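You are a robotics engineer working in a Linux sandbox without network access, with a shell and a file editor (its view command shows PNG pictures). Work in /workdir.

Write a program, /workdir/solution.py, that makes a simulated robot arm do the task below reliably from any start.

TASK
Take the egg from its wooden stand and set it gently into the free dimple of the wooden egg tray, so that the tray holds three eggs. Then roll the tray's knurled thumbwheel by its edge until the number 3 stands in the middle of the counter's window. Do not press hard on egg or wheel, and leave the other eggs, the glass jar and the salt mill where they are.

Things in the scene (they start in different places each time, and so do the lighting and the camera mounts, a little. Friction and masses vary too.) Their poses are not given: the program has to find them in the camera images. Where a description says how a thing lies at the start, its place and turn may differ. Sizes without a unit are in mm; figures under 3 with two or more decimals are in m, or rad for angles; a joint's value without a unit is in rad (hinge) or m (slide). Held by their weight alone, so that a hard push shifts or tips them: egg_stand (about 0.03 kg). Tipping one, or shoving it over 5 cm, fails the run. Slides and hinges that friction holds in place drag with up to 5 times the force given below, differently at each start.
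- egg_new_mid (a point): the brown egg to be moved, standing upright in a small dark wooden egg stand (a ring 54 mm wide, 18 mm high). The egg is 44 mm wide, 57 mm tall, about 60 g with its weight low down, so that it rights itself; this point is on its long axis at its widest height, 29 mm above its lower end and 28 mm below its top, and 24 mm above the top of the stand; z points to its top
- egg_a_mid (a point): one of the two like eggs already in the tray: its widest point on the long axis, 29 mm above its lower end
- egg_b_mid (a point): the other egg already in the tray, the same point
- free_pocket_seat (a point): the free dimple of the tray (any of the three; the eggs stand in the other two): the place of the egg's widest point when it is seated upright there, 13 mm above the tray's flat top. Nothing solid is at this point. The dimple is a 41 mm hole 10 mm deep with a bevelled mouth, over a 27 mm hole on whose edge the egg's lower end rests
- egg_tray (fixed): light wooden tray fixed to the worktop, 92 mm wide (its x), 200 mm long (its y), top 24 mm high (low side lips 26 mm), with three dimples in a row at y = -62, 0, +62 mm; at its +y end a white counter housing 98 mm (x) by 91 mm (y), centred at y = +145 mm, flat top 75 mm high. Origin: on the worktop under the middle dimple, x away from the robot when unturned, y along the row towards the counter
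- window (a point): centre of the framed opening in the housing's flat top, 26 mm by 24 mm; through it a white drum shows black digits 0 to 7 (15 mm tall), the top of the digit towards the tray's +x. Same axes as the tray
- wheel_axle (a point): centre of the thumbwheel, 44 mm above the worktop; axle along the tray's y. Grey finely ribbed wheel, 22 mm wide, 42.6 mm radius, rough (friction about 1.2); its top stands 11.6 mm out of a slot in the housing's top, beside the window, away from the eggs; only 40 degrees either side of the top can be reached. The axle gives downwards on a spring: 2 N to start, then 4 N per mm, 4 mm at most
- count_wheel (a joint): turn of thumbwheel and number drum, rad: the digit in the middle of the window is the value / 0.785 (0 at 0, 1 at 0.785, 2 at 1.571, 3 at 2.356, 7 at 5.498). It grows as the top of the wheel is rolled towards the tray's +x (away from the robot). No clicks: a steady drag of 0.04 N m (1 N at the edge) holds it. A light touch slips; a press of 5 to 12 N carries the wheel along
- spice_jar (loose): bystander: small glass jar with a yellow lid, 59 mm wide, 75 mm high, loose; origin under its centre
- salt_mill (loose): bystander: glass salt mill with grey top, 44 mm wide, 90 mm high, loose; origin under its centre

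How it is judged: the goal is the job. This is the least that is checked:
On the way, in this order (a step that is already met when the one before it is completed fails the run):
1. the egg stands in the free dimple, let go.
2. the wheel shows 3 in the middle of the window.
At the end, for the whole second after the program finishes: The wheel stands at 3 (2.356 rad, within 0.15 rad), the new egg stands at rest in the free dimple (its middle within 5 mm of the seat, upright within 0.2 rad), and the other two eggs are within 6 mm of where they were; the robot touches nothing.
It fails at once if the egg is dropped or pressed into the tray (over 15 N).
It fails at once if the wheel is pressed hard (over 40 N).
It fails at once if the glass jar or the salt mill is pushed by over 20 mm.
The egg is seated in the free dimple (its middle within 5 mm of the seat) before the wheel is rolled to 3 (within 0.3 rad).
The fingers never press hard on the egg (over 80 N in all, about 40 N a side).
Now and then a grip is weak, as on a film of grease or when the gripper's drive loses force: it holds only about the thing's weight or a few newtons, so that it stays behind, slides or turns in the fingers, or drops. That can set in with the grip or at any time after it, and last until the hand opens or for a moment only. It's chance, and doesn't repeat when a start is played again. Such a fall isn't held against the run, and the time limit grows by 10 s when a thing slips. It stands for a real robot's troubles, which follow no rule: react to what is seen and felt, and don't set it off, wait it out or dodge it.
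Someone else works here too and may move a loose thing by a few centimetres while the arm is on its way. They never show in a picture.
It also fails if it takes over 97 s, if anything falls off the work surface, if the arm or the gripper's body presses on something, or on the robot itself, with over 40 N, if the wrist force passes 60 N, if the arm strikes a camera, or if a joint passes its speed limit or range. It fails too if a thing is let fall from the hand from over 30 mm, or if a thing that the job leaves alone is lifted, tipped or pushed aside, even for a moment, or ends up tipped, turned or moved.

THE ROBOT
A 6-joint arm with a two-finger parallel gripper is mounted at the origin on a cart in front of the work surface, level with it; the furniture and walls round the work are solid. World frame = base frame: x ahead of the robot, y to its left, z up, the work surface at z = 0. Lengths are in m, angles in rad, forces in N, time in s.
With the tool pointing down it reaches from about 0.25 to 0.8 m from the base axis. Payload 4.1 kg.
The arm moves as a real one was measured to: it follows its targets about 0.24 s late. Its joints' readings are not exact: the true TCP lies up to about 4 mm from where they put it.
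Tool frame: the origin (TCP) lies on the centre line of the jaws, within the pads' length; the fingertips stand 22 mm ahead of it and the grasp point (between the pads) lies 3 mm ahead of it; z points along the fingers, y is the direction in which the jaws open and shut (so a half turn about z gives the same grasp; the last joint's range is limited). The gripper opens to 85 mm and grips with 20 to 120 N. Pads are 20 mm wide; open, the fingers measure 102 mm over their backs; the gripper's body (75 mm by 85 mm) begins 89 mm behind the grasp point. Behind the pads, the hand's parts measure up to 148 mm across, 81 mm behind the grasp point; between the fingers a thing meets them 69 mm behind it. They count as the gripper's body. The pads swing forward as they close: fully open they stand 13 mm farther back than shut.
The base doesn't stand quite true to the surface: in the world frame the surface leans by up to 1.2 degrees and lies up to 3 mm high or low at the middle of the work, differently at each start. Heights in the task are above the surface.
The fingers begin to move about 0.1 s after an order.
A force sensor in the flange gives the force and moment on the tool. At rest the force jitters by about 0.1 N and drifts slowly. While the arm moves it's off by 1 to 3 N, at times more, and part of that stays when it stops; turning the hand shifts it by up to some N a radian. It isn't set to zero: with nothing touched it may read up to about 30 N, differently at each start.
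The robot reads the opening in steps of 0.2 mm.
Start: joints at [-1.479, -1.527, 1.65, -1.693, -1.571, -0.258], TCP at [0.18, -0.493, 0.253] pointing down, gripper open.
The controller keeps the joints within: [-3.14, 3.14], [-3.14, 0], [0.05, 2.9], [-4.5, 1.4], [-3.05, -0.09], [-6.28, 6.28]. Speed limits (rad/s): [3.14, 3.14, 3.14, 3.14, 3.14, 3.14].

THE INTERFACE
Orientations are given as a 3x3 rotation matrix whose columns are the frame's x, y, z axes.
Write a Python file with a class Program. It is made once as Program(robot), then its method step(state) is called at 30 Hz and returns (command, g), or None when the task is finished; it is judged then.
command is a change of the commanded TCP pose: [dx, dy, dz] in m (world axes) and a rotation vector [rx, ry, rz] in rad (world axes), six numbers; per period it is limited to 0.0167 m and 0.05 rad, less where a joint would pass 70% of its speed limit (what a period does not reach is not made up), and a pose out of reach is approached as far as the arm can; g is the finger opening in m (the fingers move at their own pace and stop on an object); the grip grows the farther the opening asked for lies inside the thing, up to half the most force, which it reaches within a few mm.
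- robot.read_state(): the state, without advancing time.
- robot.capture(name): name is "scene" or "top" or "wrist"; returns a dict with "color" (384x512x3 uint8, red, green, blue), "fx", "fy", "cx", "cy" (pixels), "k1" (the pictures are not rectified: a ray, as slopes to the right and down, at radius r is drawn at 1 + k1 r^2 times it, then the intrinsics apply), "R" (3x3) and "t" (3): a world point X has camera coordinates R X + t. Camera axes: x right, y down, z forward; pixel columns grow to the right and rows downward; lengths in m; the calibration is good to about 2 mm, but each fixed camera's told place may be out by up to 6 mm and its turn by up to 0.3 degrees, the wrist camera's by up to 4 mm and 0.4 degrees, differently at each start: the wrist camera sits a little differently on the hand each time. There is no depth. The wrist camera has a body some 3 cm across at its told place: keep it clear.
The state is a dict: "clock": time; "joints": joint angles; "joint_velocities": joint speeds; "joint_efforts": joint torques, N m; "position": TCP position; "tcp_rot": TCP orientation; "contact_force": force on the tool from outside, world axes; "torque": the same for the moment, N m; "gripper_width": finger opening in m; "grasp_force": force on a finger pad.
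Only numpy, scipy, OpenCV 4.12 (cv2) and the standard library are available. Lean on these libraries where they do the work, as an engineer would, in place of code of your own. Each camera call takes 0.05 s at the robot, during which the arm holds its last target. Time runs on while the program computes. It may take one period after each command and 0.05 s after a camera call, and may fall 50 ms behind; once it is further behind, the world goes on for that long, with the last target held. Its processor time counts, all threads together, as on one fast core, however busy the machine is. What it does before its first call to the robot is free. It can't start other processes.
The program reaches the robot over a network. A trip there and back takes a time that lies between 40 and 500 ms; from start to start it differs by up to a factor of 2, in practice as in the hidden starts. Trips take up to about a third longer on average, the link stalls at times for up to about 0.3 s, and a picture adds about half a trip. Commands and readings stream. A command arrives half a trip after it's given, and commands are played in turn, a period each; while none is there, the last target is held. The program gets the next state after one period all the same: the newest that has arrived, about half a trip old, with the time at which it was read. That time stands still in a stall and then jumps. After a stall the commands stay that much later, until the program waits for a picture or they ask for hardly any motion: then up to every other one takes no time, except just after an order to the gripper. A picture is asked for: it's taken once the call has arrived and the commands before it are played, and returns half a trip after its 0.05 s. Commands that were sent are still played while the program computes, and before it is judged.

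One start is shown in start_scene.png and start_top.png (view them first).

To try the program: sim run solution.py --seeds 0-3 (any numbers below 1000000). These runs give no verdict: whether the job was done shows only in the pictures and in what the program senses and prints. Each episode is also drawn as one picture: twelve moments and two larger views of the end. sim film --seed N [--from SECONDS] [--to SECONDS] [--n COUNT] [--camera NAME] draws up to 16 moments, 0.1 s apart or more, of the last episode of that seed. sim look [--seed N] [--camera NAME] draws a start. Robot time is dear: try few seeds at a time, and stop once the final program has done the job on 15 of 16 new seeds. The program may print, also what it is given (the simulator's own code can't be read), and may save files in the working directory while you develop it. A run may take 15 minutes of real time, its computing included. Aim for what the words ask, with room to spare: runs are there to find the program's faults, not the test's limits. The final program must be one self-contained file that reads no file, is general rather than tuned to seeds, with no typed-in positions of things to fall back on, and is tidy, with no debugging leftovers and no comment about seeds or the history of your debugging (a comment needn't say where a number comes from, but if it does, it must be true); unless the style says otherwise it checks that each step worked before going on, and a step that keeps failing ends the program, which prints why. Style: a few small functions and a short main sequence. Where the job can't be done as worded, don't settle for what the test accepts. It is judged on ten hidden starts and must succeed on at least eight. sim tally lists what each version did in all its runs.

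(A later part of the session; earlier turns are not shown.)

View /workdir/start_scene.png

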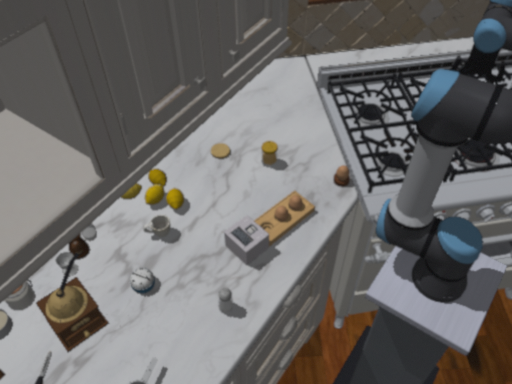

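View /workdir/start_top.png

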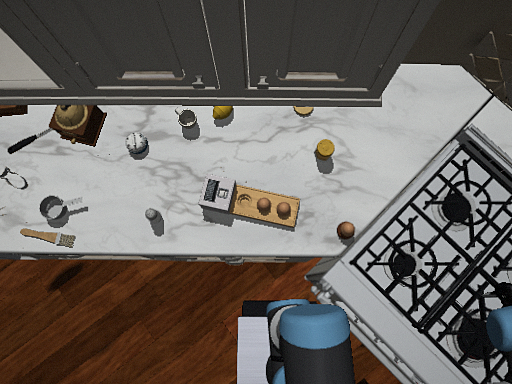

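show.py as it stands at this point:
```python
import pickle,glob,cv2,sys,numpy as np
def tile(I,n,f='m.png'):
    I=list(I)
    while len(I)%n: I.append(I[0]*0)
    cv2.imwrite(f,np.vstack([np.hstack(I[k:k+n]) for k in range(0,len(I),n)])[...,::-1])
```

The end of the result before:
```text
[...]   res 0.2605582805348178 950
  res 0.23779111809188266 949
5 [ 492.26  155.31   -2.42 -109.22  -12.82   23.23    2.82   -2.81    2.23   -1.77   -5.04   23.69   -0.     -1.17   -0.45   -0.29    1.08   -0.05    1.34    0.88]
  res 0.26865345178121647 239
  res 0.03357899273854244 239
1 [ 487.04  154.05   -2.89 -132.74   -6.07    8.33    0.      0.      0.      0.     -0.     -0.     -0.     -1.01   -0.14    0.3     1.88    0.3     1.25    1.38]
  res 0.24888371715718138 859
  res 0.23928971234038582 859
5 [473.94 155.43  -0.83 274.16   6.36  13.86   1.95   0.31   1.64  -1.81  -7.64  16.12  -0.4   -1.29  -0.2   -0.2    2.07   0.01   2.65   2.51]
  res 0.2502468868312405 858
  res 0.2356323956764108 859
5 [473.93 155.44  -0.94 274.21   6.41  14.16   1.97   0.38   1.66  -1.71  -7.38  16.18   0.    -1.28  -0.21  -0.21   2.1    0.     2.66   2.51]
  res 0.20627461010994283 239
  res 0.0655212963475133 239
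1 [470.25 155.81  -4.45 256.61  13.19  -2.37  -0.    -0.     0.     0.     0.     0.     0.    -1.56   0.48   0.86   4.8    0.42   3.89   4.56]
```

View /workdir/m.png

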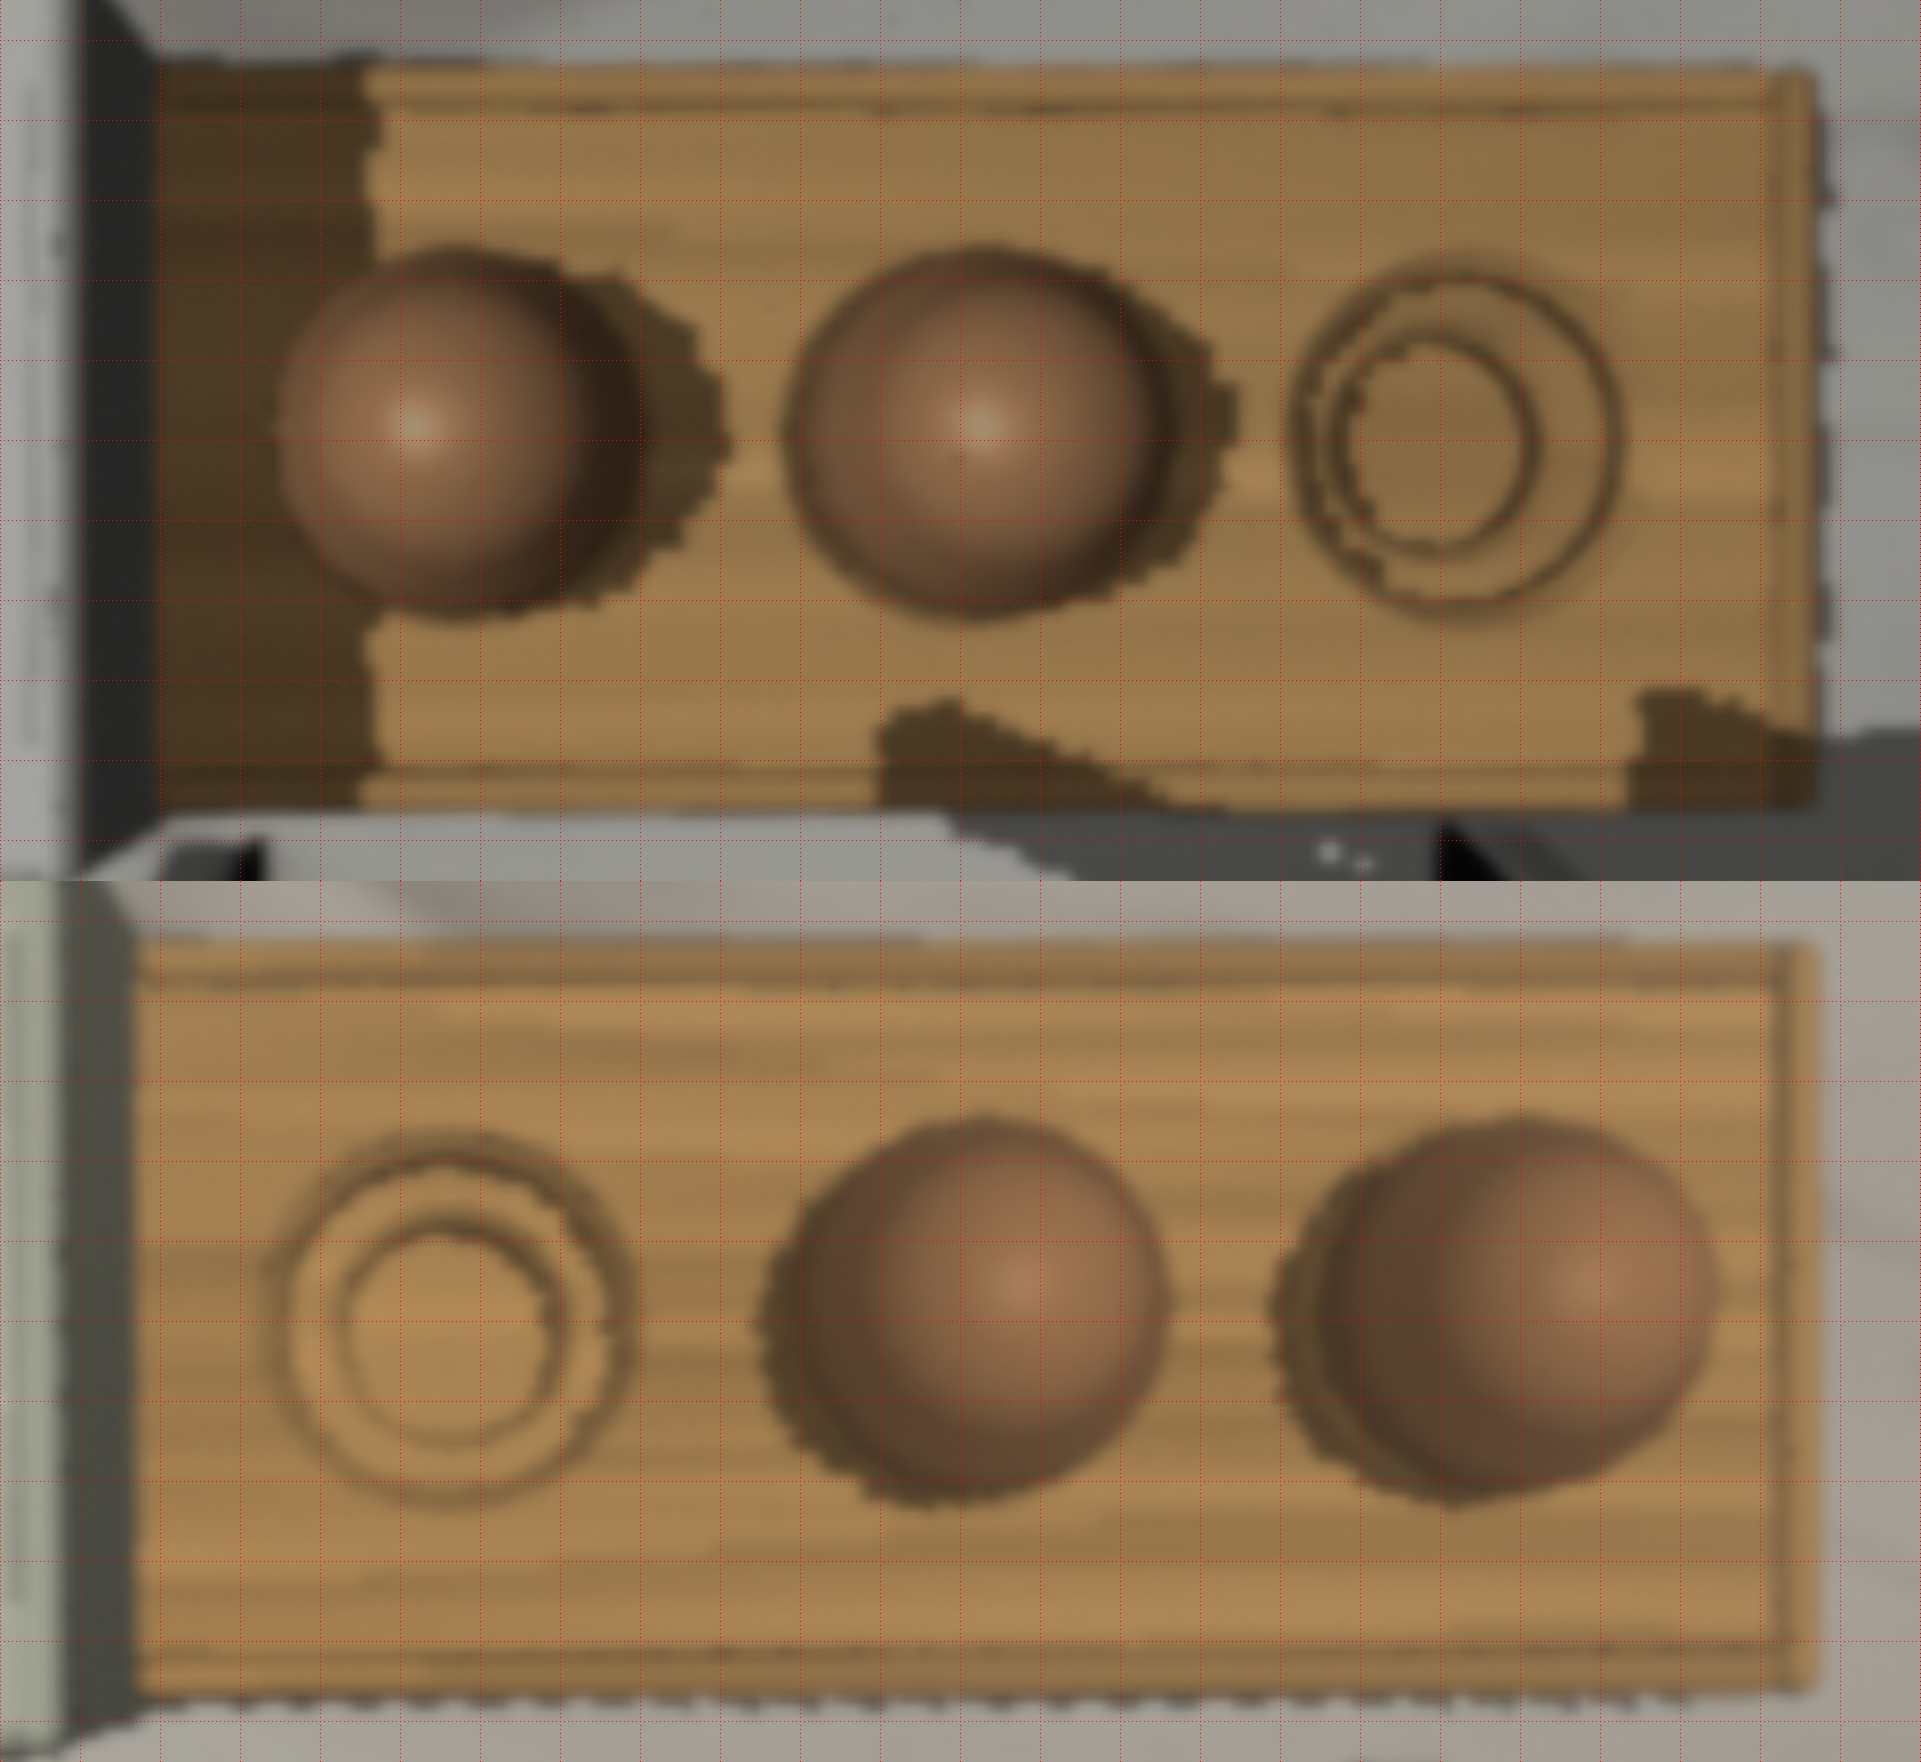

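```bash
cd /workdir; cat > solution.py <<'E'
"""Set the egg into the tray's free dimple, then roll the counter to 3.

The top camera gives rough places. The wrist camera, calibrated on the robot's
own finger pads, gives exact ones and checks each step. Units: m, rad, N, s.
"""
import cv2
import numpy as np
from scipy.optimize import least_squares
from scipy.spatial.transform import Rotation

RATE = 30
UP = np.array([0.0, 0.0, 1.0])

# Robot and room
OPEN = 0.085
TIP_SHUT = 0.022                        # fingertips ahead of the TCP
EGG_IN_HAND = np.array([0, 0, 0.013])   # near the tips, so that they clear the tray
LEAN = 0.24                             # camera looks straight down, wrist stays back
TRAVEL_Z = 0.14
CABINET_X = 0.65                        # front of the wall cabinets
GRIP_FORCE = 12.0

# Things; points on the tray are in the tray's frame
EGG_RADII = np.array([0.022, 0.022, 0.0285])
STAND_RADIUS, EGG_OVER_STAND = 0.027, 0.024
SEATS = np.array([[0, y, 0.037] for y in (-0.062, 0, 0.062)])
HOUSING = np.array([0, 0.145, 0.075])
WHEEL_TOP, WHEEL_RADIUS = np.array([0, 0.1625, 0.0866]), 0.0426
DRUM_CENTRE, DRUM_RADIUS = np.array([0, 0.1273, 0.044]), 0.028
DIGIT_STEP = np.pi / 4
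GOAL = 3 * DIGIT_STEP
WHEEL_PRESS, WHEEL_SPRING = 8.5, 4000.0


class Failure(Exception):
    """A step that can't be completed."""


# ---------------------------------------------------------------- geometry

def hand(yaw, lean=LEAN):
    """Tool pointing down, its x at `yaw`, the wrist leaning back from x."""
    return Rotation.from_euler("ZYX", [yaw, -lean, np.pi]).as_matrix()


def on_tray(tray, points):
    """Tray points in the world; `tray` is (x, y, z, yaw, pitch, roll)."""
    return np.asarray(points) @ Rotation.from_euler("ZYX", tray[3:]).as_matrix().T + tray[:3]


def gap(a, b):
    """Horizontal distance."""
    return np.linalg.norm(a[..., :2] - b[..., :2], axis=-1)


def eye(view):
    return -view["R"].T @ view["t"]


def project(view, points):
    local = points @ view["R"].T + view["t"]
    slope = local[..., :2] / local[..., 2:]
    slope = slope * (1 + view["k1"] * np.minimum((slope ** 2).sum(-1, keepdims=True), 2))
    return slope * (view["fx"], view["fy"]) + (view["cx"], view["cy"])


# ------------------------------------------------------------------ vision

def sample(image, pixels):
    return cv2.remap(image, pixels.astype(np.float32), None, cv2.INTER_LINEAR)


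def add_channels(view):
    """Add white-balanced images in which the parts of the scene stand out."""
    rgb = cv2.GaussianBlur(view["color"].astype(np.float32), (0, 0), 0.7)
    some = rgb[::6, ::6].reshape(-1, 3)
    white = np.median(some[some.min(1) > np.maximum(0.7 * some.max(1), 40)], axis=0)
    r, g, b = (plane / level for plane, level in zip(cv2.split(rgb), white))
    return dict(view, light=r, dark=-r, wood=r - b, tint=(r - b) / (r + 0.1),
                shell=((r - g) - 0.7 * (g - b)) / (r + 0.1))


def find_blobs(view, mask, height, widths, lengths):
    """Blobs of a mask, laid on a level plane, that have the given size: (centre, yaw, light)."""
    grid = np.stack(np.meshgrid(np.arange(0.28, 0.76, 0.002), np.arange(-0.42, 0.48, 0.002),
                                height), -1)[:, :, 0]
    pixels = project(view, grid)
    plan = cv2.morphologyEx(sample(mask.astype(np.uint8), pixels), cv2.MORPH_CLOSE, np.ones((3, 3)))
    plan = cv2.morphologyEx(plan, cv2.MORPH_OPEN, np.ones((3, 3)))
    blobs = []
    for contour in cv2.findContours(plan, cv2.RETR_EXTERNAL, cv2.CHAIN_APPROX_SIMPLE)[0]:
        points = grid[contour[:, 0, 1], contour[:, 0, 0], :2].astype(np.float32)
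        centre, size, angle = cv2.minAreaRect(points)
        if widths[0] < min(size) < widths[1] and lengths[0] < max(size) < lengths[1]:
            blobs.append((np.r_[centre, height], np.radians((angle + 45) % 90 - 45)))
    return blobs


def spot_tray(view):
    blobs = find_blobs(view, (view["tint"] > 0.17) & (view["shell"] < 0.06), 0.025,
                       (0.07, 0.125), (0.17, 0.24))
    if not blobs:
        return None
    centre, yaw = blobs[0]
    return np.r_[centre[:2], 0, yaw, 0, 0]


def spot_eggs(view):
    mask = (view["tint"] > 0.15) & (view["shell"] > 0.04)
    return [c for c, _ in find_blobs(view, mask, 0.035, (0.034, 0.07), (0.036, 0.085))]


def spot_jars(view):
    mask = (view["tint"] > 0.3) & (view["shell"] < -0.08)
    return [c for c, _ in find_blobs(view, mask, 0.075, (0.035, 0.075), (0.045, 0.1))]


def edges(corners_mm, count=12):
    """Short steps along a polyline that has its inside on the left, seen from the camera."""
    corners = np.array(corners_mm) / 1000
    share = np.linspace(0.12, 0.88, count)[:, None, None] + np.array([[0], [0.01]])
    return np.concatenate([a + share * (b - a) for a, b in zip(corners, corners[1:])])


def outline(view, centre, radii):
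    """Short steps along the silhouette of an upright ellipsoid."""
    toward = (eye(view) - centre) / radii
    far = np.linalg.norm(toward)
    u = np.cross(toward, [1, 0, 0])
    u /= np.linalg.norm(u)
    v = np.cross(toward / far, u)
    turn = np.linspace(0, 2 * np.pi, 48, endpoint=False)[:, None, None] + np.array([[0], [0.01]])
    ring = np.sqrt(1 - far ** -2) * (np.cos(turn) * u + np.sin(turn) * v)
    return centre + radii * (toward / far ** 2 + ring)


def snap(image, steps, reach):
    """For each step, the steepest inward rise of the image nearby: (pixel, normal, found)."""
    along = steps[:, 1] - steps[:, 0]
    normal = np.c_[along[:, 1], -along[:, 0]] / np.linalg.norm(along, axis=1)[:, None]
    line = steps[:, :1] + np.arange(-reach - 1, reach + 1.1, 0.25)[:, None] * normal[:, None]
    values = sample(image, line)
    rise = values[:, 8:] - values[:, :-8]
    in_picture = ((line > 0) & (line < np.array(image.shape[::-1]) - 1)).all((1, 2))
    return line[np.arange(len(line)), rise.argmax(1) + 4], normal, in_picture & (rise.max(1) > 0.025)


def fit_edges(view, model, guess, spread, reaches=(10, 6, 3, 2)):
    """Fit model(x) = {channel: edge steps} to a picture: (x, share of the steps that match)."""
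    def misses(x, targets):
        return np.concatenate([((project(view, steps[:, 0]) - pixel) * normal).sum(1)[found]
                               for steps, (pixel, normal, found) in zip(model(x).values(), targets)])
    x = guess
    for reach in reaches:
        targets = [snap(view[name], project(view, steps), reach) for name, steps in model(x).items()]
        x = least_squares(lambda x: np.r_[misses(x, targets), (x - guess) / spread], x,
                          loss="cauchy", f_scale=reach / 4, x_scale=spread, max_nfev=12).x
    return x, (abs(misses(x, targets)) < 1).sum() / sum(len(t[0]) for t in targets)


WOOD_EDGES = edges([(-45.7, 100, 26), (-45.7, -105, 26), (45.7, -105, 26), (45.7, 100, 26)], 25)
SLOT_EDGES = edges([(-33.4, 179, 75), (-33.4, 145.6, 75), (33.4, 145.6, 75), (33.4, 179, 75)])
FRAME_EDGES = edges([(-14.5, 142.8, 76), (-14.5, 111.8, 76), (14.5, 111.8, 76),
                     (14.5, 142.8, 76), (-14.5, 142.8, 76)])
PAD_EDGES = np.r_[edges([(10.5, 48, 9), (10.5, 42.5, 9), (-10.5, 42.5, 9), (-10.5, 42.5, -15)]),
                  edges([(-10.5, -42.5, -15), (-10.5, -42.5, 9), (10.5, -42.5, 9), (10.5, -48, 9)])]


def fit_mount(views):
    """Error of the wrist camera's told place (tool axes), from where it sees the open pads."""
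    view = dict(views[-1], dark=np.min([v["dark"] for v in views], axis=0))
    fits = [fit_edges(view, lambda x: {"dark": (PAD_EDGES - x) @ view["rot"].T + view["tcp"]},
                      np.array([0, y, 0]), 0.005) for y in (-0.003, 0, 0.003)]
    mount, match = max(fits, key=lambda fit: fit[1])
    if match < 0.5:
        raise Failure("the wrist camera can't make out the finger pads")
    return mount


def fit_tray(view, guess, taken):
    """Tray pose from its edges and the eggs in the `taken` seats."""
    def model(tray):
        eggs = [outline(view, seat, EGG_RADII)[::2] for seat in on_tray(tray, SEATS[taken])]
        return {"wood": on_tray(tray, WOOD_EDGES), "shell": np.concatenate(eggs),
                "dark": on_tray(tray, np.r_[SLOT_EDGES, FRAME_EDGES])}
    tray, match = fit_edges(view, model, guess, np.array([0.02, 0.02, 0.01, 0.05, 0.01, 0.01]))
    if match < 0.3:
        raise Failure("the tray's edges don't match the picture")
    return tray


def seats_taken(view, tray):
    """Which of the three dimples show eggshell."""
    return np.array([np.median(sample(view["shell"], project(view, outline(view, seat, EGG_RADII / 2))))
                     > 0.04 for seat in on_tray(tray, SEATS)])


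def fit_egg(view, guess):
    return fit_edges(view, lambda x: {"shell": outline(view, x, EGG_RADII)}, guess, 0.05)


def drum_strip(step):
    """The seven-segment digits on the unrolled drum, a pixel per `step` rad, from -1 digit on."""
    bars = {"a": (-1, -1, 1, -1), "b": (1, -1, 1, 0), "c": (1, 0, 1, 1), "d": (-1, 1, 1, 1),
            "e": (-1, 0, -1, 1), "f": (-1, -1, -1, 0), "g": (-1, 0, 1, 0)}
    digits = ["abcdef", "bc", "abdeg", "abcdg", "bcfg", "acdfg", "acdefg", "abc"]
    down = np.arange(-DIGIT_STEP, 8 * DIGIT_STEP, step)[:, None] * DRUM_RADIUS
    right = np.arange(-26, 27) * step * DRUM_RADIUS
    strip = np.zeros((len(down), len(right)), np.float32)
    for n in range(-1, 9):
        below = down - n * DIGIT_STEP * DRUM_RADIUS
        for x0, y0, x1, y1 in (bars[name] for name in digits[n % 8]):
            strip[(right > 0.0047 * x0 - 0.001) & (right < 0.0047 * x1 + 0.001)
                  & (below > 0.0065 * y0 - 0.001) & (below < 0.0065 * y1 + 0.001)] = 1
    return cv2.GaussianBlur(strip, (0, 0), 2), right


def read_counter(view, tray, step=0.01, half=32):
    """The wheel's turn, from matching the ink in the window to the drum: (turn, score)."""
    strip, right = drum_strip(step)
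    arc = np.arange(half, -half - 1, -1)[:, None] * step
    patch = np.stack(np.broadcast_arrays(DRUM_RADIUS * np.sin(arc), -right, DRUM_RADIUS * np.cos(arc)), -1)
    ink = cv2.morphologyEx(np.log(view["light"] + 0.05), cv2.MORPH_BLACKHAT, np.ones((7, 7)))
    ink = sample(ink, project(view, on_tray(tray, DRUM_CENTRE + patch)))
    scores = cv2.matchTemplate(strip, ink, cv2.TM_CCOEFF_NORMED)[:, 0]
    return (scores.argmax() + half) * step - DIGIT_STEP, scores.max()


# ------------------------------------------------------------------ motion

class Arm:
    """The commanded pose and the latest state. Its generators yield one command a period."""

    def __init__(self, robot):
        self.robot, self.state = robot, robot.read_state()
        self.pos, self.rot = np.array(self.state["position"]), np.array(self.state["tcp_rot"])
        self.opening = OPEN
        self.mount = np.zeros(3)
        self.trips = []

    def shift(self, step, turn=(0, 0, 0)):
        self.pos = self.pos + step
        self.rot = Rotation.from_rotvec(turn).as_matrix() @ self.rot
        return np.r_[step, turn]

    def move(self, pos, rot=None, speed=0.25):
        """Smooth straight move at the given mean speed."""
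        step = pos - self.pos
        turn = np.zeros(3) if rot is None else Rotation.from_matrix(rot @ self.rot.T).as_rotvec()
        length = np.linalg.norm(step)
        time = max(length / speed, np.linalg.norm(turn) / 0.85, 2 * np.sqrt(length), 0.1)
        for share in np.diff(-np.cos(np.linspace(0, np.pi, int(time * RATE) + 2))) / 2:
            yield self.shift(share * step, share * turn)

    def wait(self, time=0.6):
        """Hold until the state shows the robot `time` after the last command reached it."""
        end = self.state["clock"] + np.median(self.trips) + time
        while self.state["clock"] < end:
            yield np.zeros(6)

    def feel(self, time=0.45):
        """The force on the tool once it has come to rest."""
        yield from self.wait(time)
        forces = []
        for _ in range(4):
            yield np.zeros(6)
            forces.append(self.state["contact_force"])
        return np.mean(forces, axis=0)

    def look(self, camera="wrist", settle=0.65):
        for _ in range(int(settle * RATE)):
            yield np.zeros(6)
        asked = self.state["clock"]
        view = self.robot.capture(camera)
        yield np.zeros(6)
        self.trips.append(np.clip((self.state["clock"] - asked - 0.08) / 1.5, 0.05, 0.7))
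        if camera == "wrist":
            view = dict(view, t=view["t"] - view["R"] @ self.rot @ self.mount)
        return add_channels(dict(view, tcp=self.pos, rot=self.rot))
E
cat > dev_tail.py <<'E'

import pickle as _pk, time as _tm
_P=Program
class _R:
    def __init__(s,r,o): s.r=r; s.o=o
    def read_state(s): return s.r.read_state()
    def capture(s,n):
        v=s.r.capture(n); a=s.o.arm
        s.o.pics.append((n,dict(v),a.pos.copy(),a.rot.copy(),len(s.o.log),a.mount.copy())); return v
class Program(_P):
    def __init__(s,r):
        s.log=[];s.pics=[];np.set_printoptions(precision=4,suppress=True,linewidth=160)
        super().__init__(_R(r,s)); s.name='d/r_%d.pkl'%(np.random.default_rng().integers(1e6)); print(s.name); globals()['_S']=s
    def step(s,st):
        c=super().step(st); s.log.append((st,s.arm.pos.copy(),s.arm.rot.copy(),s.arm.opening))
        if c is None or (len(s.log)%150==0 and DUMP): _pk.dump((s.log,s.pics),open(s.name,'wb'))
        return c
DUMP=True
def _tr(n):
    f=globals()[n]
    def g(*a,**k):
        t=_tm.process_time(); r=f(*a,**k); print('%.1f'%_S.arm.state['clock'],n,r,'cpu%.2f'%(_tm.process_time()-t)); return r
    globals()[n]=g
for _n in('fit_mount','fit_tray','fit_egg','read_counter'): _tr(_n)
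E
cat > a4.py <<'E'
from show import *
import solution as S,time
from solution import *
np.set_printoptions(precision=2,suppress=True,linewidth=200)
fe=S.fit_edges
def f2(*a,**k):
    t=time.time();r=fe(*a,**k);print('     ',r[0]*1e3,'%.2f'%r[1],'%.3fs'%(time.time()-t));return r
S.fit_edges=f2
for f in sorted(glob.glob('d/p1*')):
  P={p[0]:add_channels(dict(p[1],tcp=p[2],rot=p[3])) for p in pickle.load(open(f,'rb'))[1]}
  tray=spot_tray(P['top']);print(tray,spot_eggs(P['top']),spot_jars(P['top']))
  m=fit_mount([P['egg1'],P['tray90']]);fit_mount([P['egg2']])
  for k,v in P.items():
    if k!='top': v['t']=v['t']-v['R']@v['rot']@m
  tk=seats_taken(P['tray90'],tray);print(tk)
  for n in('tray90','tray0','wheel0b','wheel0','wheel-90'):
    tray=fit_tray(P[n],tray,tk);print(n,on_tray(tray,WHEEL_TOP)*1e3,read_counter(P[n],tray))
  for n in('egg1','egg2'):
    e=spot_eggs(P[n]);print(e,spot_jars(P[n]));v=P[n]
    f2(v,lambda x:{'shell':outline(v,x,np.array([.027,.027,.001]))},e[0]-[0,0,.017],.05)
    f2(v,lambda x:{'dark':outline(v,x,np.array([.027,.027,.001]))},e[0]-[0,0,.017],.05,(3,2,2))
top=P['top']
for i in list(range(1,7))+list(range(9,33)):
    v=add_channels(dict(top,color=cv2.imread(f'pics/look_{i}.png')[...,::-1]))
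    t=spot_tray(v);print(i,t,np.array(spot_eggs(v))[:,:2].ravel(),np.array(spot_jars(v)).ravel())
E
python3 a4.py
```

```text
[ 0.49  0.15  0.   -0.12  0.    0.  ] [array([0.51, 0.22, 0.04]), array([0.49, 0.15, 0.04]), array([ 0.59, -0.22,  0.04])] [array([ 0.68, -0.04,  0.07])]
      [ 3.64 -0.84  2.09] 0.76 0.012s
      [ 3.66 -0.86  2.04] 0.76 0.008s
      [ 3.68 -0.83  2.03] 0.76 0.008s
      [ 3.83 -0.88  2.2 ] 0.86 0.007s
      [ 3.83 -0.88  2.23] 0.86 0.007s
      [ 3.82 -0.89  2.23] 0.86 0.007s
[False  True  True]
      [ 492.5   155.03   -2.27 -131.64   -3.83   15.85] 0.86 0.042s
tray90 [513.31 314.79  86.9 ] (np.float64(1.1546018366025517), np.float32(0.85179853))
      [ 491.11  154.64   -2.87 -132.07   -6.81   18.05] 0.94 0.042s
tray0 [511.69 314.23  86.65] (np.float64(1.1646018366025517), np.float32(0.9264952))
      [ 487.69  153.54   -2.99 -132.19   -8.86   15.49] 0.73 0.045s
wheel0b [508.15 313.38  86.11] (np.float64(1.1446018366025517), np.float32(0.96938837))
      [ 488.96  154.4    -1.22 -125.94  -10.86   15.37] 0.58 0.047s
wheel0 [508.25 314.4   87.86] (np.float64(1.1546018366025517), np.float32(0.9721693))
      [ 487.92  155.48   -3.03 -131.04  -10.24   15.15] 0.60 0.059s
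wheel-90 [508.08 315.38  86.01] (np.float64(1.1546018366025517), np.float32(0.9503315))
[array([ 0.59, -0.23,  0.04])] [array([ 0.68, -0.05,  0.07])]
      [ 594.88 -229.54    3.75] 1.00 0.010s
      [ 594.75 -228.88   11.11] 0.90 0.009s
[array([ 0.6 , -0.23,  0.04])] [array([ 0.68, -0.05,  0.07])]
      [ 594.02 -229.46    6.1 ] 0.98 0.010s
      [ 594.37 -228.58   12.65] 0.96 0.009s
[0.47 0.16 0.   0.27 0.   0.  ] [array([0.47, 0.16, 0.04]), array([0.48, 0.1 , 0.04]), array([ 0.54, -0.19,  0.04])] [array([ 0.66, -0.03,  0.07])]
      [2.59 2.57 2.57] 0.83 0.009s
      [2.56 2.58 2.65] 0.83 0.008s
      [2.58 2.58 2.6 ] 0.83 0.007s
      [2.59 2.5  2.72] 0.69 0.009s
      [2.6  2.51 2.65] 0.69 0.008s
      [2.61 2.51 2.68] 0.83 0.007s
[ True  True False]
      [473.42 155.58  -0.78 257.03  13.28  -3.45] 0.89 0.047s
tray90 [433.14 313.32  85.25] (np.float64(5.654601836602552), np.float32(0.76764566))
      [473.02 155.63  -0.66 258.72  14.22   8.98] 0.91 0.037s
tray0 [432.85 312.29  87.39] (np.float64(5.654601836602552), np.float32(0.8028827))
      [470.95 154.46  -1.8  256.82   9.39  10.1 ] 0.65 0.045s
wheel0b [430.7  310.99  86.43] (np.float64(0.9146018366025517), np.float32(0.99067515))
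      [471.2  154.48  -1.1  261.4   10.36   3.44] 0.60 0.038s
wheel0 [430.15 311.41  86.06] (np.float64(0.9046018366025517), np.float32(0.9843216))
      [470.95 154.92  -0.43 258.71   8.44   2.89] 0.53 0.046s
wheel-90 [430.15 311.96  86.63] (np.float64(0.9246018366025517), np.float32(0.9049936))
[array([ 0.55, -0.2 ,  0.04])] [array([ 0.67, -0.04,  0.07])]
      [ 554.61 -200.28   10.87] 1.00 0.010s
      [ 553.22 -198.03   27.36] 0.62 0.018s
[array([ 0.55, -0.2 ,  0.04])] [array([ 0.67, -0.04,  0.07])]
      [ 553.93 -200.39   13.01] 0.98 0.011s
      [ 553.92 -199.96   17.69] 0.83 0.012s
1 [0.47 0.16 0.   0.27 0.   0.  ] [ 0.47  0.16  0.48  0.1   0.54 -0.19] [ 0.66 -0.03  0.07]
2 [ 0.48  0.15  0.   -0.11  0.    0.  ] [ 0.49  0.22  0.48  0.14  0.58 -0.22] [ 0.66 -0.04  0.07]
3 [0.48 0.11 0.   0.37 0.   0.  ] [ 0.46  0.16  0.48  0.11  0.53 -0.26] [ 0.63 -0.08  0.07]
4 [ 0.45  0.1   0.   -0.2   0.    0.  ] [ 0.45  0.1   0.44  0.04  0.56 -0.29] [ 0.61 -0.03  0.07]
5 [ 0.46  0.13  0.   -0.12  0.    0.  ] [ 0.47  0.19  0.46  0.07  0.45 -0.11] [ 0.73  0.21  0.07  0.63 -0.03  0.07]
6 [ 0.55 -0.02  0.   -0.07  0.    0.  ] [ 0.55  0.04  0.55 -0.02  0.53 -0.2 ] [ 0.63 -0.17  0.07]
9 [ 0.47  0.17  0.   -0.17  0.    0.  ] [ 0.48  0.23  0.47  0.17  0.49 -0.06] [0.64 0.01 0.07]
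10 [0.43 0.15 0.   0.24 0.   0.  ] [ 0.41  0.21  0.43  0.15  0.53 -0.1 ] [ 0.72  0.23  0.07  0.6  -0.04  0.07]
11 [0.47 0.06 0.   0.06 0.   0.  ] [ 0.49 -0.16] [ 0.64 -0.05  0.07]
12 [ 0.48  0.08  0.   -0.11  0.    0.  ] [ 0.49  0.14  0.48  0.08  0.44 -0.12] [ 0.62 -0.01  0.07]
13 [ 0.4   0.09  0.   -0.31  0.    0.  ] [ 0.55 -0.27] [ 0.73  0.2   0.07  0.56 -0.04  0.07]
14 [ 0.44  0.16  0.   -0.23  0.    0.  ] [ 0.44  0.16  0.42  0.1   0.59 -0.29] [ 0.64 -0.02  0.07]
15 [ 0.49  0.13  0.   -0.14  0.    0.  ] [ 0.5   0.19  0.48  0.07  0.62 -0.17] [ 0.62 -0.04  0.07]
16 [0.49 0.02 0.   0.2  0.   0.  ] [ 0.48  0.09  0.49  0.03  0.56 -0.16] [ 0.73  0.21  0.07  0.61 -0.05  0.07]
17 [ 0.46  0.13  0.   -0.34  0.    0.  ] [ 0.48  0.19  0.44  0.07  0.41 -0.18] [ 0.59 -0.08  0.07]
18 [ 0.46  0.08  0.   -0.14  0.    0.  ] [ 0.46  0.09  0.45  0.02  0.53 -0.1 ] [ 0.62 -0.03  0.07]
19 [ 0.48  0.05  0.   -0.08  0.    0.  ] [ 0.52 -0.23] []
20 [ 0.49  0.16  0.   -0.5   0.    0.  ] [ 0.49  0.16  0.46  0.11  0.39 -0.13] [ 0.57 -0.09  0.07]
21 [ 0.44  0.15  0.   -0.27  0.    0.  ] [ 0.54 -0.1 ] [ 0.62 -0.04  0.07]
22 [0.44 0.1  0.   0.01 0.   0.  ] [ 0.44  0.17  0.44  0.11  0.4  -0.11] [ 0.64 -0.05  0.07]
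23 [ 0.45  0.12  0.   -0.27  0.    0.  ] [ 0.47 -0.13] [0.57 0.   0.07]
24 [0.54 0.11 0.   0.26 0.   0.  ] [ 0.52  0.17  0.56  0.05  0.44 -0.13] [ 0.62 -0.05  0.07]
25 [0.39 0.23 0.   0.07 0.   0.  ] [ 0.39  0.23  0.39  0.17  0.56 -0.18] [ 0.74  0.24  0.07  0.6  -0.02  0.07]
26 [ 0.52  0.12  0.   -0.17  0.    0.  ] [ 0.53  0.18  0.51  0.06  0.53 -0.27] [ 0.51  0.11  0.07  0.65 -0.01  0.07]
27 [ 0.44  0.04  0.   -0.02  0.    0.  ] [ 0.54 -0.23] [ 0.74  0.24  0.07  0.65 -0.03  0.07]
28 [0.44 0.07 0.   0.06 0.   0.  ] [ 0.44  0.08  0.45  0.02  0.46 -0.17] [ 0.62 -0.06  0.07]
29 [ 0.47  0.09  0.   -0.1   0.    0.  ] [ 0.47  0.09  0.47  0.03  0.5  -0.2 ] [ 0.64 -0.02  0.07]
30 [ 0.46  0.16  0.   -0.22  0.    0.  ] [ 0.48  0.22  0.47  0.16  0.59 -0.17] [ 0.74  0.24  0.07  0.63 -0.03  0.07]
31 [ 0.4   0.1   0.   -0.18  0.    0.  ] [ 0.44 -0.23] [ 0.57 -0.04  0.07]
32 [0.44 0.08 0.   0.02 0.   0.  ] [ 0.44  0.15  0.45  0.02  0.41 -0.09] [ 0.62 -0.03  0.07]
```

```bash
cd /workdir; tail -5 solution.py; python3 - <<'E'
s=open('solution.py').read()
s=s.replace('light=r, dark=-r,','light=r, dark=-b,')
s=s.replace('dark=np.min([v["dark"] for v in views], axis=0)','dark=-np.max([v["light"] for v in views], axis=0)')
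s=s.replace('(view["shell"] < -0.08)','(view["shell"] < -0.055)').replace('(0.035, 0.075), (0.045, 0.1))','(0.035, 0.075), (0.045, 0.12))')
s=s.replace('(centre, yaw, light)','(centre, yaw)')
s=s.replace('''def read_counter(view, tray, step=0.01, half=32):
    """The wheel's turn, from matching the ink in the window to the drum: (turn, score)."""''','''def read_counter(view, tray, expected, step=0.01, half=33):
    """The wheel's turn, from matching the ink in the window to the drum: (turn, score).

    Half-hidden digits can look alike; `expected` settles such ties.
    """''')
s=s.replace('''    return (scores.argmax() + half) * step - DIGIT_STEP, scores.max()''','''    turns = (np.arange(len(scores)) + half) * step - DIGIT_STEP
    best = np.argmax(scores - 0.025 * abs(turns - expected))
    return turns[best], scores[best]''')
s=s.replace('''def drum_strip(''','''def fit_standing_egg(view, guess, tray):
    """Middle of an egg seen from straight above. The outline is its stand's or else its own."""
    ring, radii = guess, np.array([STAND_RADIUS, STAND_RADIUS, 0.001])
    for channel, reaches in (("shell", (10, 6, 3)), ("dark", (2, 1.5))):
        ring, _ = fit_edges(view, lambda x: {channel: outline(view, x, radii)}, ring, 0.05, reaches)
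    bare, _ = fit_egg(view, guess)
    in_stand = ring[2] - tray[2] > 0 and gap(on_tray(tray, SEATS), ring).min() > 0.06
    return ring + EGG_OVER_STAND * UP if in_stand else bare


def drum_strip(''')
s+='''

# --------------------------------------------------------------------- egg

def survey(arm):
    """Find egg and tray and calibrate the wrist camera: (egg, tray, seats taken)."""
    top = yield from arm.look("top", settle=0)
    tray = spot_tray(top)
    if tray is None:
        raise Failure("no tray in the top picture")
    eggs = [egg for egg in spot_eggs(top) if gap(on_tray(tray, SEATS), egg).min() > 0.04]
    if not eggs:
        raise Failure("no egg to move in the top picture")
    egg = min(eggs, key=lambda egg: gap(egg, tray))
    yield from arm.move(np.r_[egg[0] - 0.05, egg[1], TRAVEL_Z], hand(0))
    first = yield from arm.look()
    yield from arm.move(on_tray(tray, [0, 0, 0.16]), hand(tray[3] + np.pi / 2))
    whole = yield from arm.look()
    arm.mount = fit_mount([first, whole])
    taken = seats_taken(whole, tray)
    if taken.sum() != 2:
        raise Failure("the tray doesn't show two eggs and a free dimple")
    tray = fit_tray(whole, tray, taken)
    yield from arm.move(on_tray(tray, SEATS[~taken][0]) + 0.075 * UP)
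    close = yield from arm.look()
    arm.eye = arm.rot.T @ (eye(close) - arm.pos)
    return egg, fit_tray(close, tray, taken), taken


def grasp_yaw(egg, obstacles):
    """The least turn of the hand that keeps fingers off (centre, radius) obstacles and the wrist off the cabinets."""
    def merit(yaw):
        jaws = egg + np.linspace(-0.045, 0.045, 7)[:, None] * hand(yaw)[:, 1]
        wrist = egg - 0.3 * hand(yaw)[:, 2]
        room = [gap(jaws, centre).min() - radius - 0.015 for centre, radius in obstacles]
        return min(0.03, CABINET_X - 0.05 - wrist[0], *room) - 0.002 * abs(yaw - 0.4)
    return max(np.arange(-1.0, 2.1, 0.2), key=merit)


def find_egg(arm, egg, tray, taken):
    """Bring the camera straight above the egg, the hand turned to grasp: its middle, or None."""
    others = on_tray(tray, SEATS[taken])
    fixed = [(other, EGG_RADII[0]) for other in others] + [(on_tray(tray, HOUSING), 0.055)]
    yaw = grasp_yaw(egg, fixed)
    yield from arm.move(np.r_[arm.pos[:2], TRAVEL_Z])
    height = TRAVEL_Z
    for _ in range(5):
        yield from arm.move(np.r_[(egg - hand(yaw) @ arm.eye)[:2], height], hand(yaw))
        view = yield from arm.look()
        seen = [e for e in spot_eggs(view) if gap(others, e).min() > 0.02]
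        if not seen:
            return None
        egg = fit_standing_egg(view, min(seen, key=lambda e: gap(e, egg)), tray)
        best = grasp_yaw(egg, fixed + [(jar, 0.03) for jar in spot_jars(view)])
        print('egg',egg,best)
        if height < TRAVEL_Z and gap(egg, eye(view)) < 0.006 and abs(best - yaw) < 0.3:
            return egg
        yaw, height = best, 0.105
    return None


def grip(arm):
    """Close on the egg until the pads feel a light grip. True if they do."""
    arm.opening = 0.049
    yield from arm.wait(0.3)
    while arm.state["grasp_force"] < GRIP_FORCE and arm.opening > 0.040:
        arm.opening -= 0.0004
        yield from arm.wait(0.2)
        print('grip',arm.opening,arm.state['gripper_width'],arm.state['grasp_force'],arm.state['contact_force'])
    return arm.state["grasp_force"] >= GRIP_FORCE


def main(arm):
    egg, tray, taken = yield from survey(arm)
    egg = yield from find_egg(arm, egg, tray, taken)
    arm.opening = 0.066
    goal = egg - arm.rot @ EGG_IN_HAND
    yield from arm.move(goal + 0.04 * UP)
    yield from arm.move(goal, speed=.05)
    yield from arm.look()
    yield from grip(arm)
    yield from arm.move(np.r_[arm.pos[:2], TRAVEL_Z], speed=.1)
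    view = yield from arm.look()
    print(arm.rot.T@(fit_egg(view, arm.pos + arm.rot @ EGG_IN_HAND)[0]-arm.pos))
    seat = on_tray(tray, SEATS[~taken][0]); rot = hand(tray[3] + np.pi / 2)
    goal = seat - rot @ EGG_IN_HAND
    yield from arm.move(np.r_[goal[:2], TRAVEL_Z], rot)
    yield from arm.move(goal + .025 * UP, speed=.1)
    view = yield from arm.look()
    print(arm.rot.T@(fit_egg(view, arm.pos + arm.rot @ EGG_IN_HAND)[0]-arm.pos))
    yield from arm.move(goal + .005 * UP, speed=.02)
    f0 = yield from arm.feel()
    for i in range(20):
        yield arm.shift(-.0005 * UP)
        f = (yield from arm.feel()) - f0
        print('place',(arm.pos - goal)[2], f, arm.state['position']-arm.pos)
        if f[2] > 5: break
    arm.opening = .058
    yield from arm.wait()
    yield from arm.move(np.r_[arm.pos[:2], TRAVEL_Z], speed=.1)
    yield from arm.look()
    arm.opening = 0
    yield from arm.move(on_tray(tray, WHEEL_TOP + [-.02, 0, 0.04]), hand(tray[3], 0))
    view = yield from arm.look()
    tray = fit_tray(view, tray, taken); read_counter(view, tray, 1.5)
    def at(x, d): return on_tray(tray, WHEEL_TOP + [x, 0, TIP_SHUT - d - WHEEL_RADIUS + np.sqrt(WHEEL_RADIUS**2 - max(abs(x) - .01, 0)**2)])
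    yield from arm.move(at(-.018, -.004), speed=.03)
    f0 = yield from arm.feel(); d = -.004
    for i in range(12):
        d += .001; yield from arm.move(at(-.018, d))
        f = (yield from arm.feel()) - f0
        print('press', d, f)
        if f[2] > 6: break
    for i,x in enumerate(np.linspace(-.018, .018, 60)):
        yield arm.shift(at(x, d) - arm.pos)
        if i%4==0: print(x, arm.state['contact_force'] - f0)
    print((yield from arm.feel()) - f0)
    yield from arm.move(at(.018, -.008))
    yield from arm.move(at(-.018, -.008))
    view = yield from arm.look(); read_counter(view, tray, 1.5)


class Program:
    def __init__(self, robot):
        self.arm = Arm(robot)
        self.commands = main(self.arm)

    def step(self, state):
        self.arm.state = state
        try:
            return next(self.commands), self.arm.opening
        except StopIteration:
            return None
        except Failure as failure:
            print("Stopped:", failure)
            return None
'''
open('solution.py','w').write(s)
E
cat > dev.sh <<'E'
cat solution.py dev_tail.py $2 > dev.py; sim run dev.py --seeds $1
E
sh dev.sh 3
```

```text
        yield np.zeros(6)
        self.trips.append(np.clip((self.state["clock"] - asked - 0.08) / 1.5, 0.05, 0.7))
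        if camera == "wrist":
            view = dict(view, t=view["t"] - view["R"] @ self.rot @ self.mount)
        return add_channels(dict(view, tcp=self.pos, rot=self.rot))
seed 3: ran (49.63 s, 0.1 s of it while the program computed)
  peaks (forces smoothed over 0.04 s; joint_speed as a share of its limit): {'wrist_N': 13.4, 'joint_speed': 0.56}
  printed:
    d/r_331268.pkl
    6.2 fit_mount [ 0.0008 -0.0003  0.0038] cpu0.03
    6.2 fit_tray [ 0.5003  0.1168 -0.0014  0.3579 -0.0224 -0.0048] cpu0.04
    7.8 fit_tray [ 0.5003  0.1181 -0.0065  0.3586 -0.0239 -0.0096] cpu0.06
    11.0 fit_egg (array([ 0.5566, -0.2593,  0.0616]), np.float64(1.0)) cpu0.01
    egg [ 0.5582 -0.2594  0.0331] 0.3999999999999997
    12.4 fit_egg (array([ 0.558 , -0.2594,  0.0569]), np.float64(1.0)) cpu0.01
    egg [ 0.558  -0.2594  0.0346] 0.3999999999999997
    grip 0.048600000000000004 0.048645 0.0 [ 0.7026 -0.0977  0.1715]
    grip 0.04820000000000001 0.048230999999999996 0.0 [ 0.6385 -0.1036  0.2737]
    grip 0.04780000000000001 0.047817 0.0 [ 0.82   -0.0193  0.2073]
    grip 0.04740000000000001 0.047403 0.0 [ 0.7208 -0.1749  0.2435]
    grip 0.047000000000000014 0.046988999999999996 0.0 [ 0.7494 -0.3011  0.2819]
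    grip 0.046600000000000016 0.046575 0.0 [ 0.6221 -0.1968  0.2013]
    grip 0.04620000000000002 0.046161 0.0 [ 0.6336 -0.1856  0.2158]
    grip 0.04580000000000002 0.045746999999999996 0.0 [ 0.8899 -0.2935  0.3036]
    grip 0.045400000000000024 0.045333 0.0 [ 0.8566 -0.1756  0.1904]
    grip 0.045000000000000026 0.044919 3.8944813240959775e-05 [ 0.6411 -0.18    0.4101]
    grip 0.04460000000000003 0.044504999999999996 0.15561680775135756 [0.579  0.1881 0.4761]
    grip 0.04420000000000003 0.044298 0.18419283907860518 [0.4795 0.3449 0.6248]
    grip 0.04380000000000003 0.043884 0.5672128032892942 [0.5196 0.2593 0.5159]
    grip 0.043400000000000036 0.043469999999999995 3.0108369514346123 [0.3288 0.2375 1.0976]
    grip 0.04300000000000004 0.043056 6.188813075423241 [0.2432 0.1364 1.1748]
    grip 0.04260000000000004 0.042849 9.745713919401169 [0.4248 0.378  1.7164]
    grip 0.04220000000000004 0.042435 13.562605442712083 [0.1305 0.1771 1.9143]
    23.9 fit_egg (array([ 0.5584, -0.2592,  0.1308]), np.float64(0.5833333333333334)) cpu0.03
    [ 0.0013 -0.      0.0097]
    27.4 fit_egg (array([0.5222, 0.059 , 0.0533]), np.float64(0.7916666666666666)) cpu0.02
    [-0.002   0.0006  0.0155]
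    place 0.004500000000000011 [ 0.036  -0.0151  0.3391] [-0.  0. -0.]
    place 0.0040000000000000105 [-0.0413  0.1226  0.2568] [-0.  0. -0.]
    place 0.00350000000000001 [0.0345 0.1494 0.1617] [-0.  0. -0.]
    place 0.0030000000000000096 [-0.2695 -0.0291  0.0801] [-0.  0. -0.]
    place 0.002500000000000009 [-0.0716  0.0835  0.246 ] [-0.  0. -0.]
    place 0.0020000000000000087 [-0.2709  0.105   0.9255] [-0.  0.  0.]
    place 0.0015000000000000083 [-1.6561  0.087   5.0261] [0.0001 0.     0.0002]
    40.7 fit_tray [ 0.4979  0.1166 -0.0059  0.363  -0.0265 -0.0074] cpu0.05
    40.7 read_counter (np.float64(1.2146018366025517), np.float32(0.97469366)) cpu0.01
    press -0.003 [-1.1913 -0.2306  3.1334]
    press -0.002 [-2.5803 -0.8001  6.3003]
    -0.018 [-2.6195 -0.7929  6.1371]
    -0.015559322033898305 [-2.6242 -0.8897  6.201 ]
    -0.013118644067796609 [-2.6986 -0.8941  6.0934]
    -0.010677966101694913 [-5.2642 -1.8964  6.2318]
    -0.00823728813559322 [-4.4338 -1.4859  6.7182]
    -0.005796610169491526 [-4.3288 -1.0934  6.7059]
    -0.00335593220338983 [-3.4477 -0.4836  6.6836]
    -0.0009152542372881343 [-3.1881 -0.9166  7.0102]
    0.0015254237288135596 [-2.9178 -0.6691  6.7343]
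    0.0039661016949152535 [-3.1557  0.17    6.7935]
    0.006406779661016947 [-2.4775  0.0509  5.9707]
    0.008847457627118645 [-2.751  -0.2319  6.3578]
    0.011288135593220339 [-2.8119  0.4613  6.1146]
    0.013728813559322036 [-3.001  -0.0637  6.0699]
    0.01616949152542373 [-2.9024 -0.1921  5.8079]
    [-1.2673  0.9642  4.69  ]
    48.1 read_counter (np.float64(1.2846018366025516), np.float32(0.8799163)) cpu0.00
seed 3 drawn, picture: /workdir/pics/film_5_3.png
1 run
```

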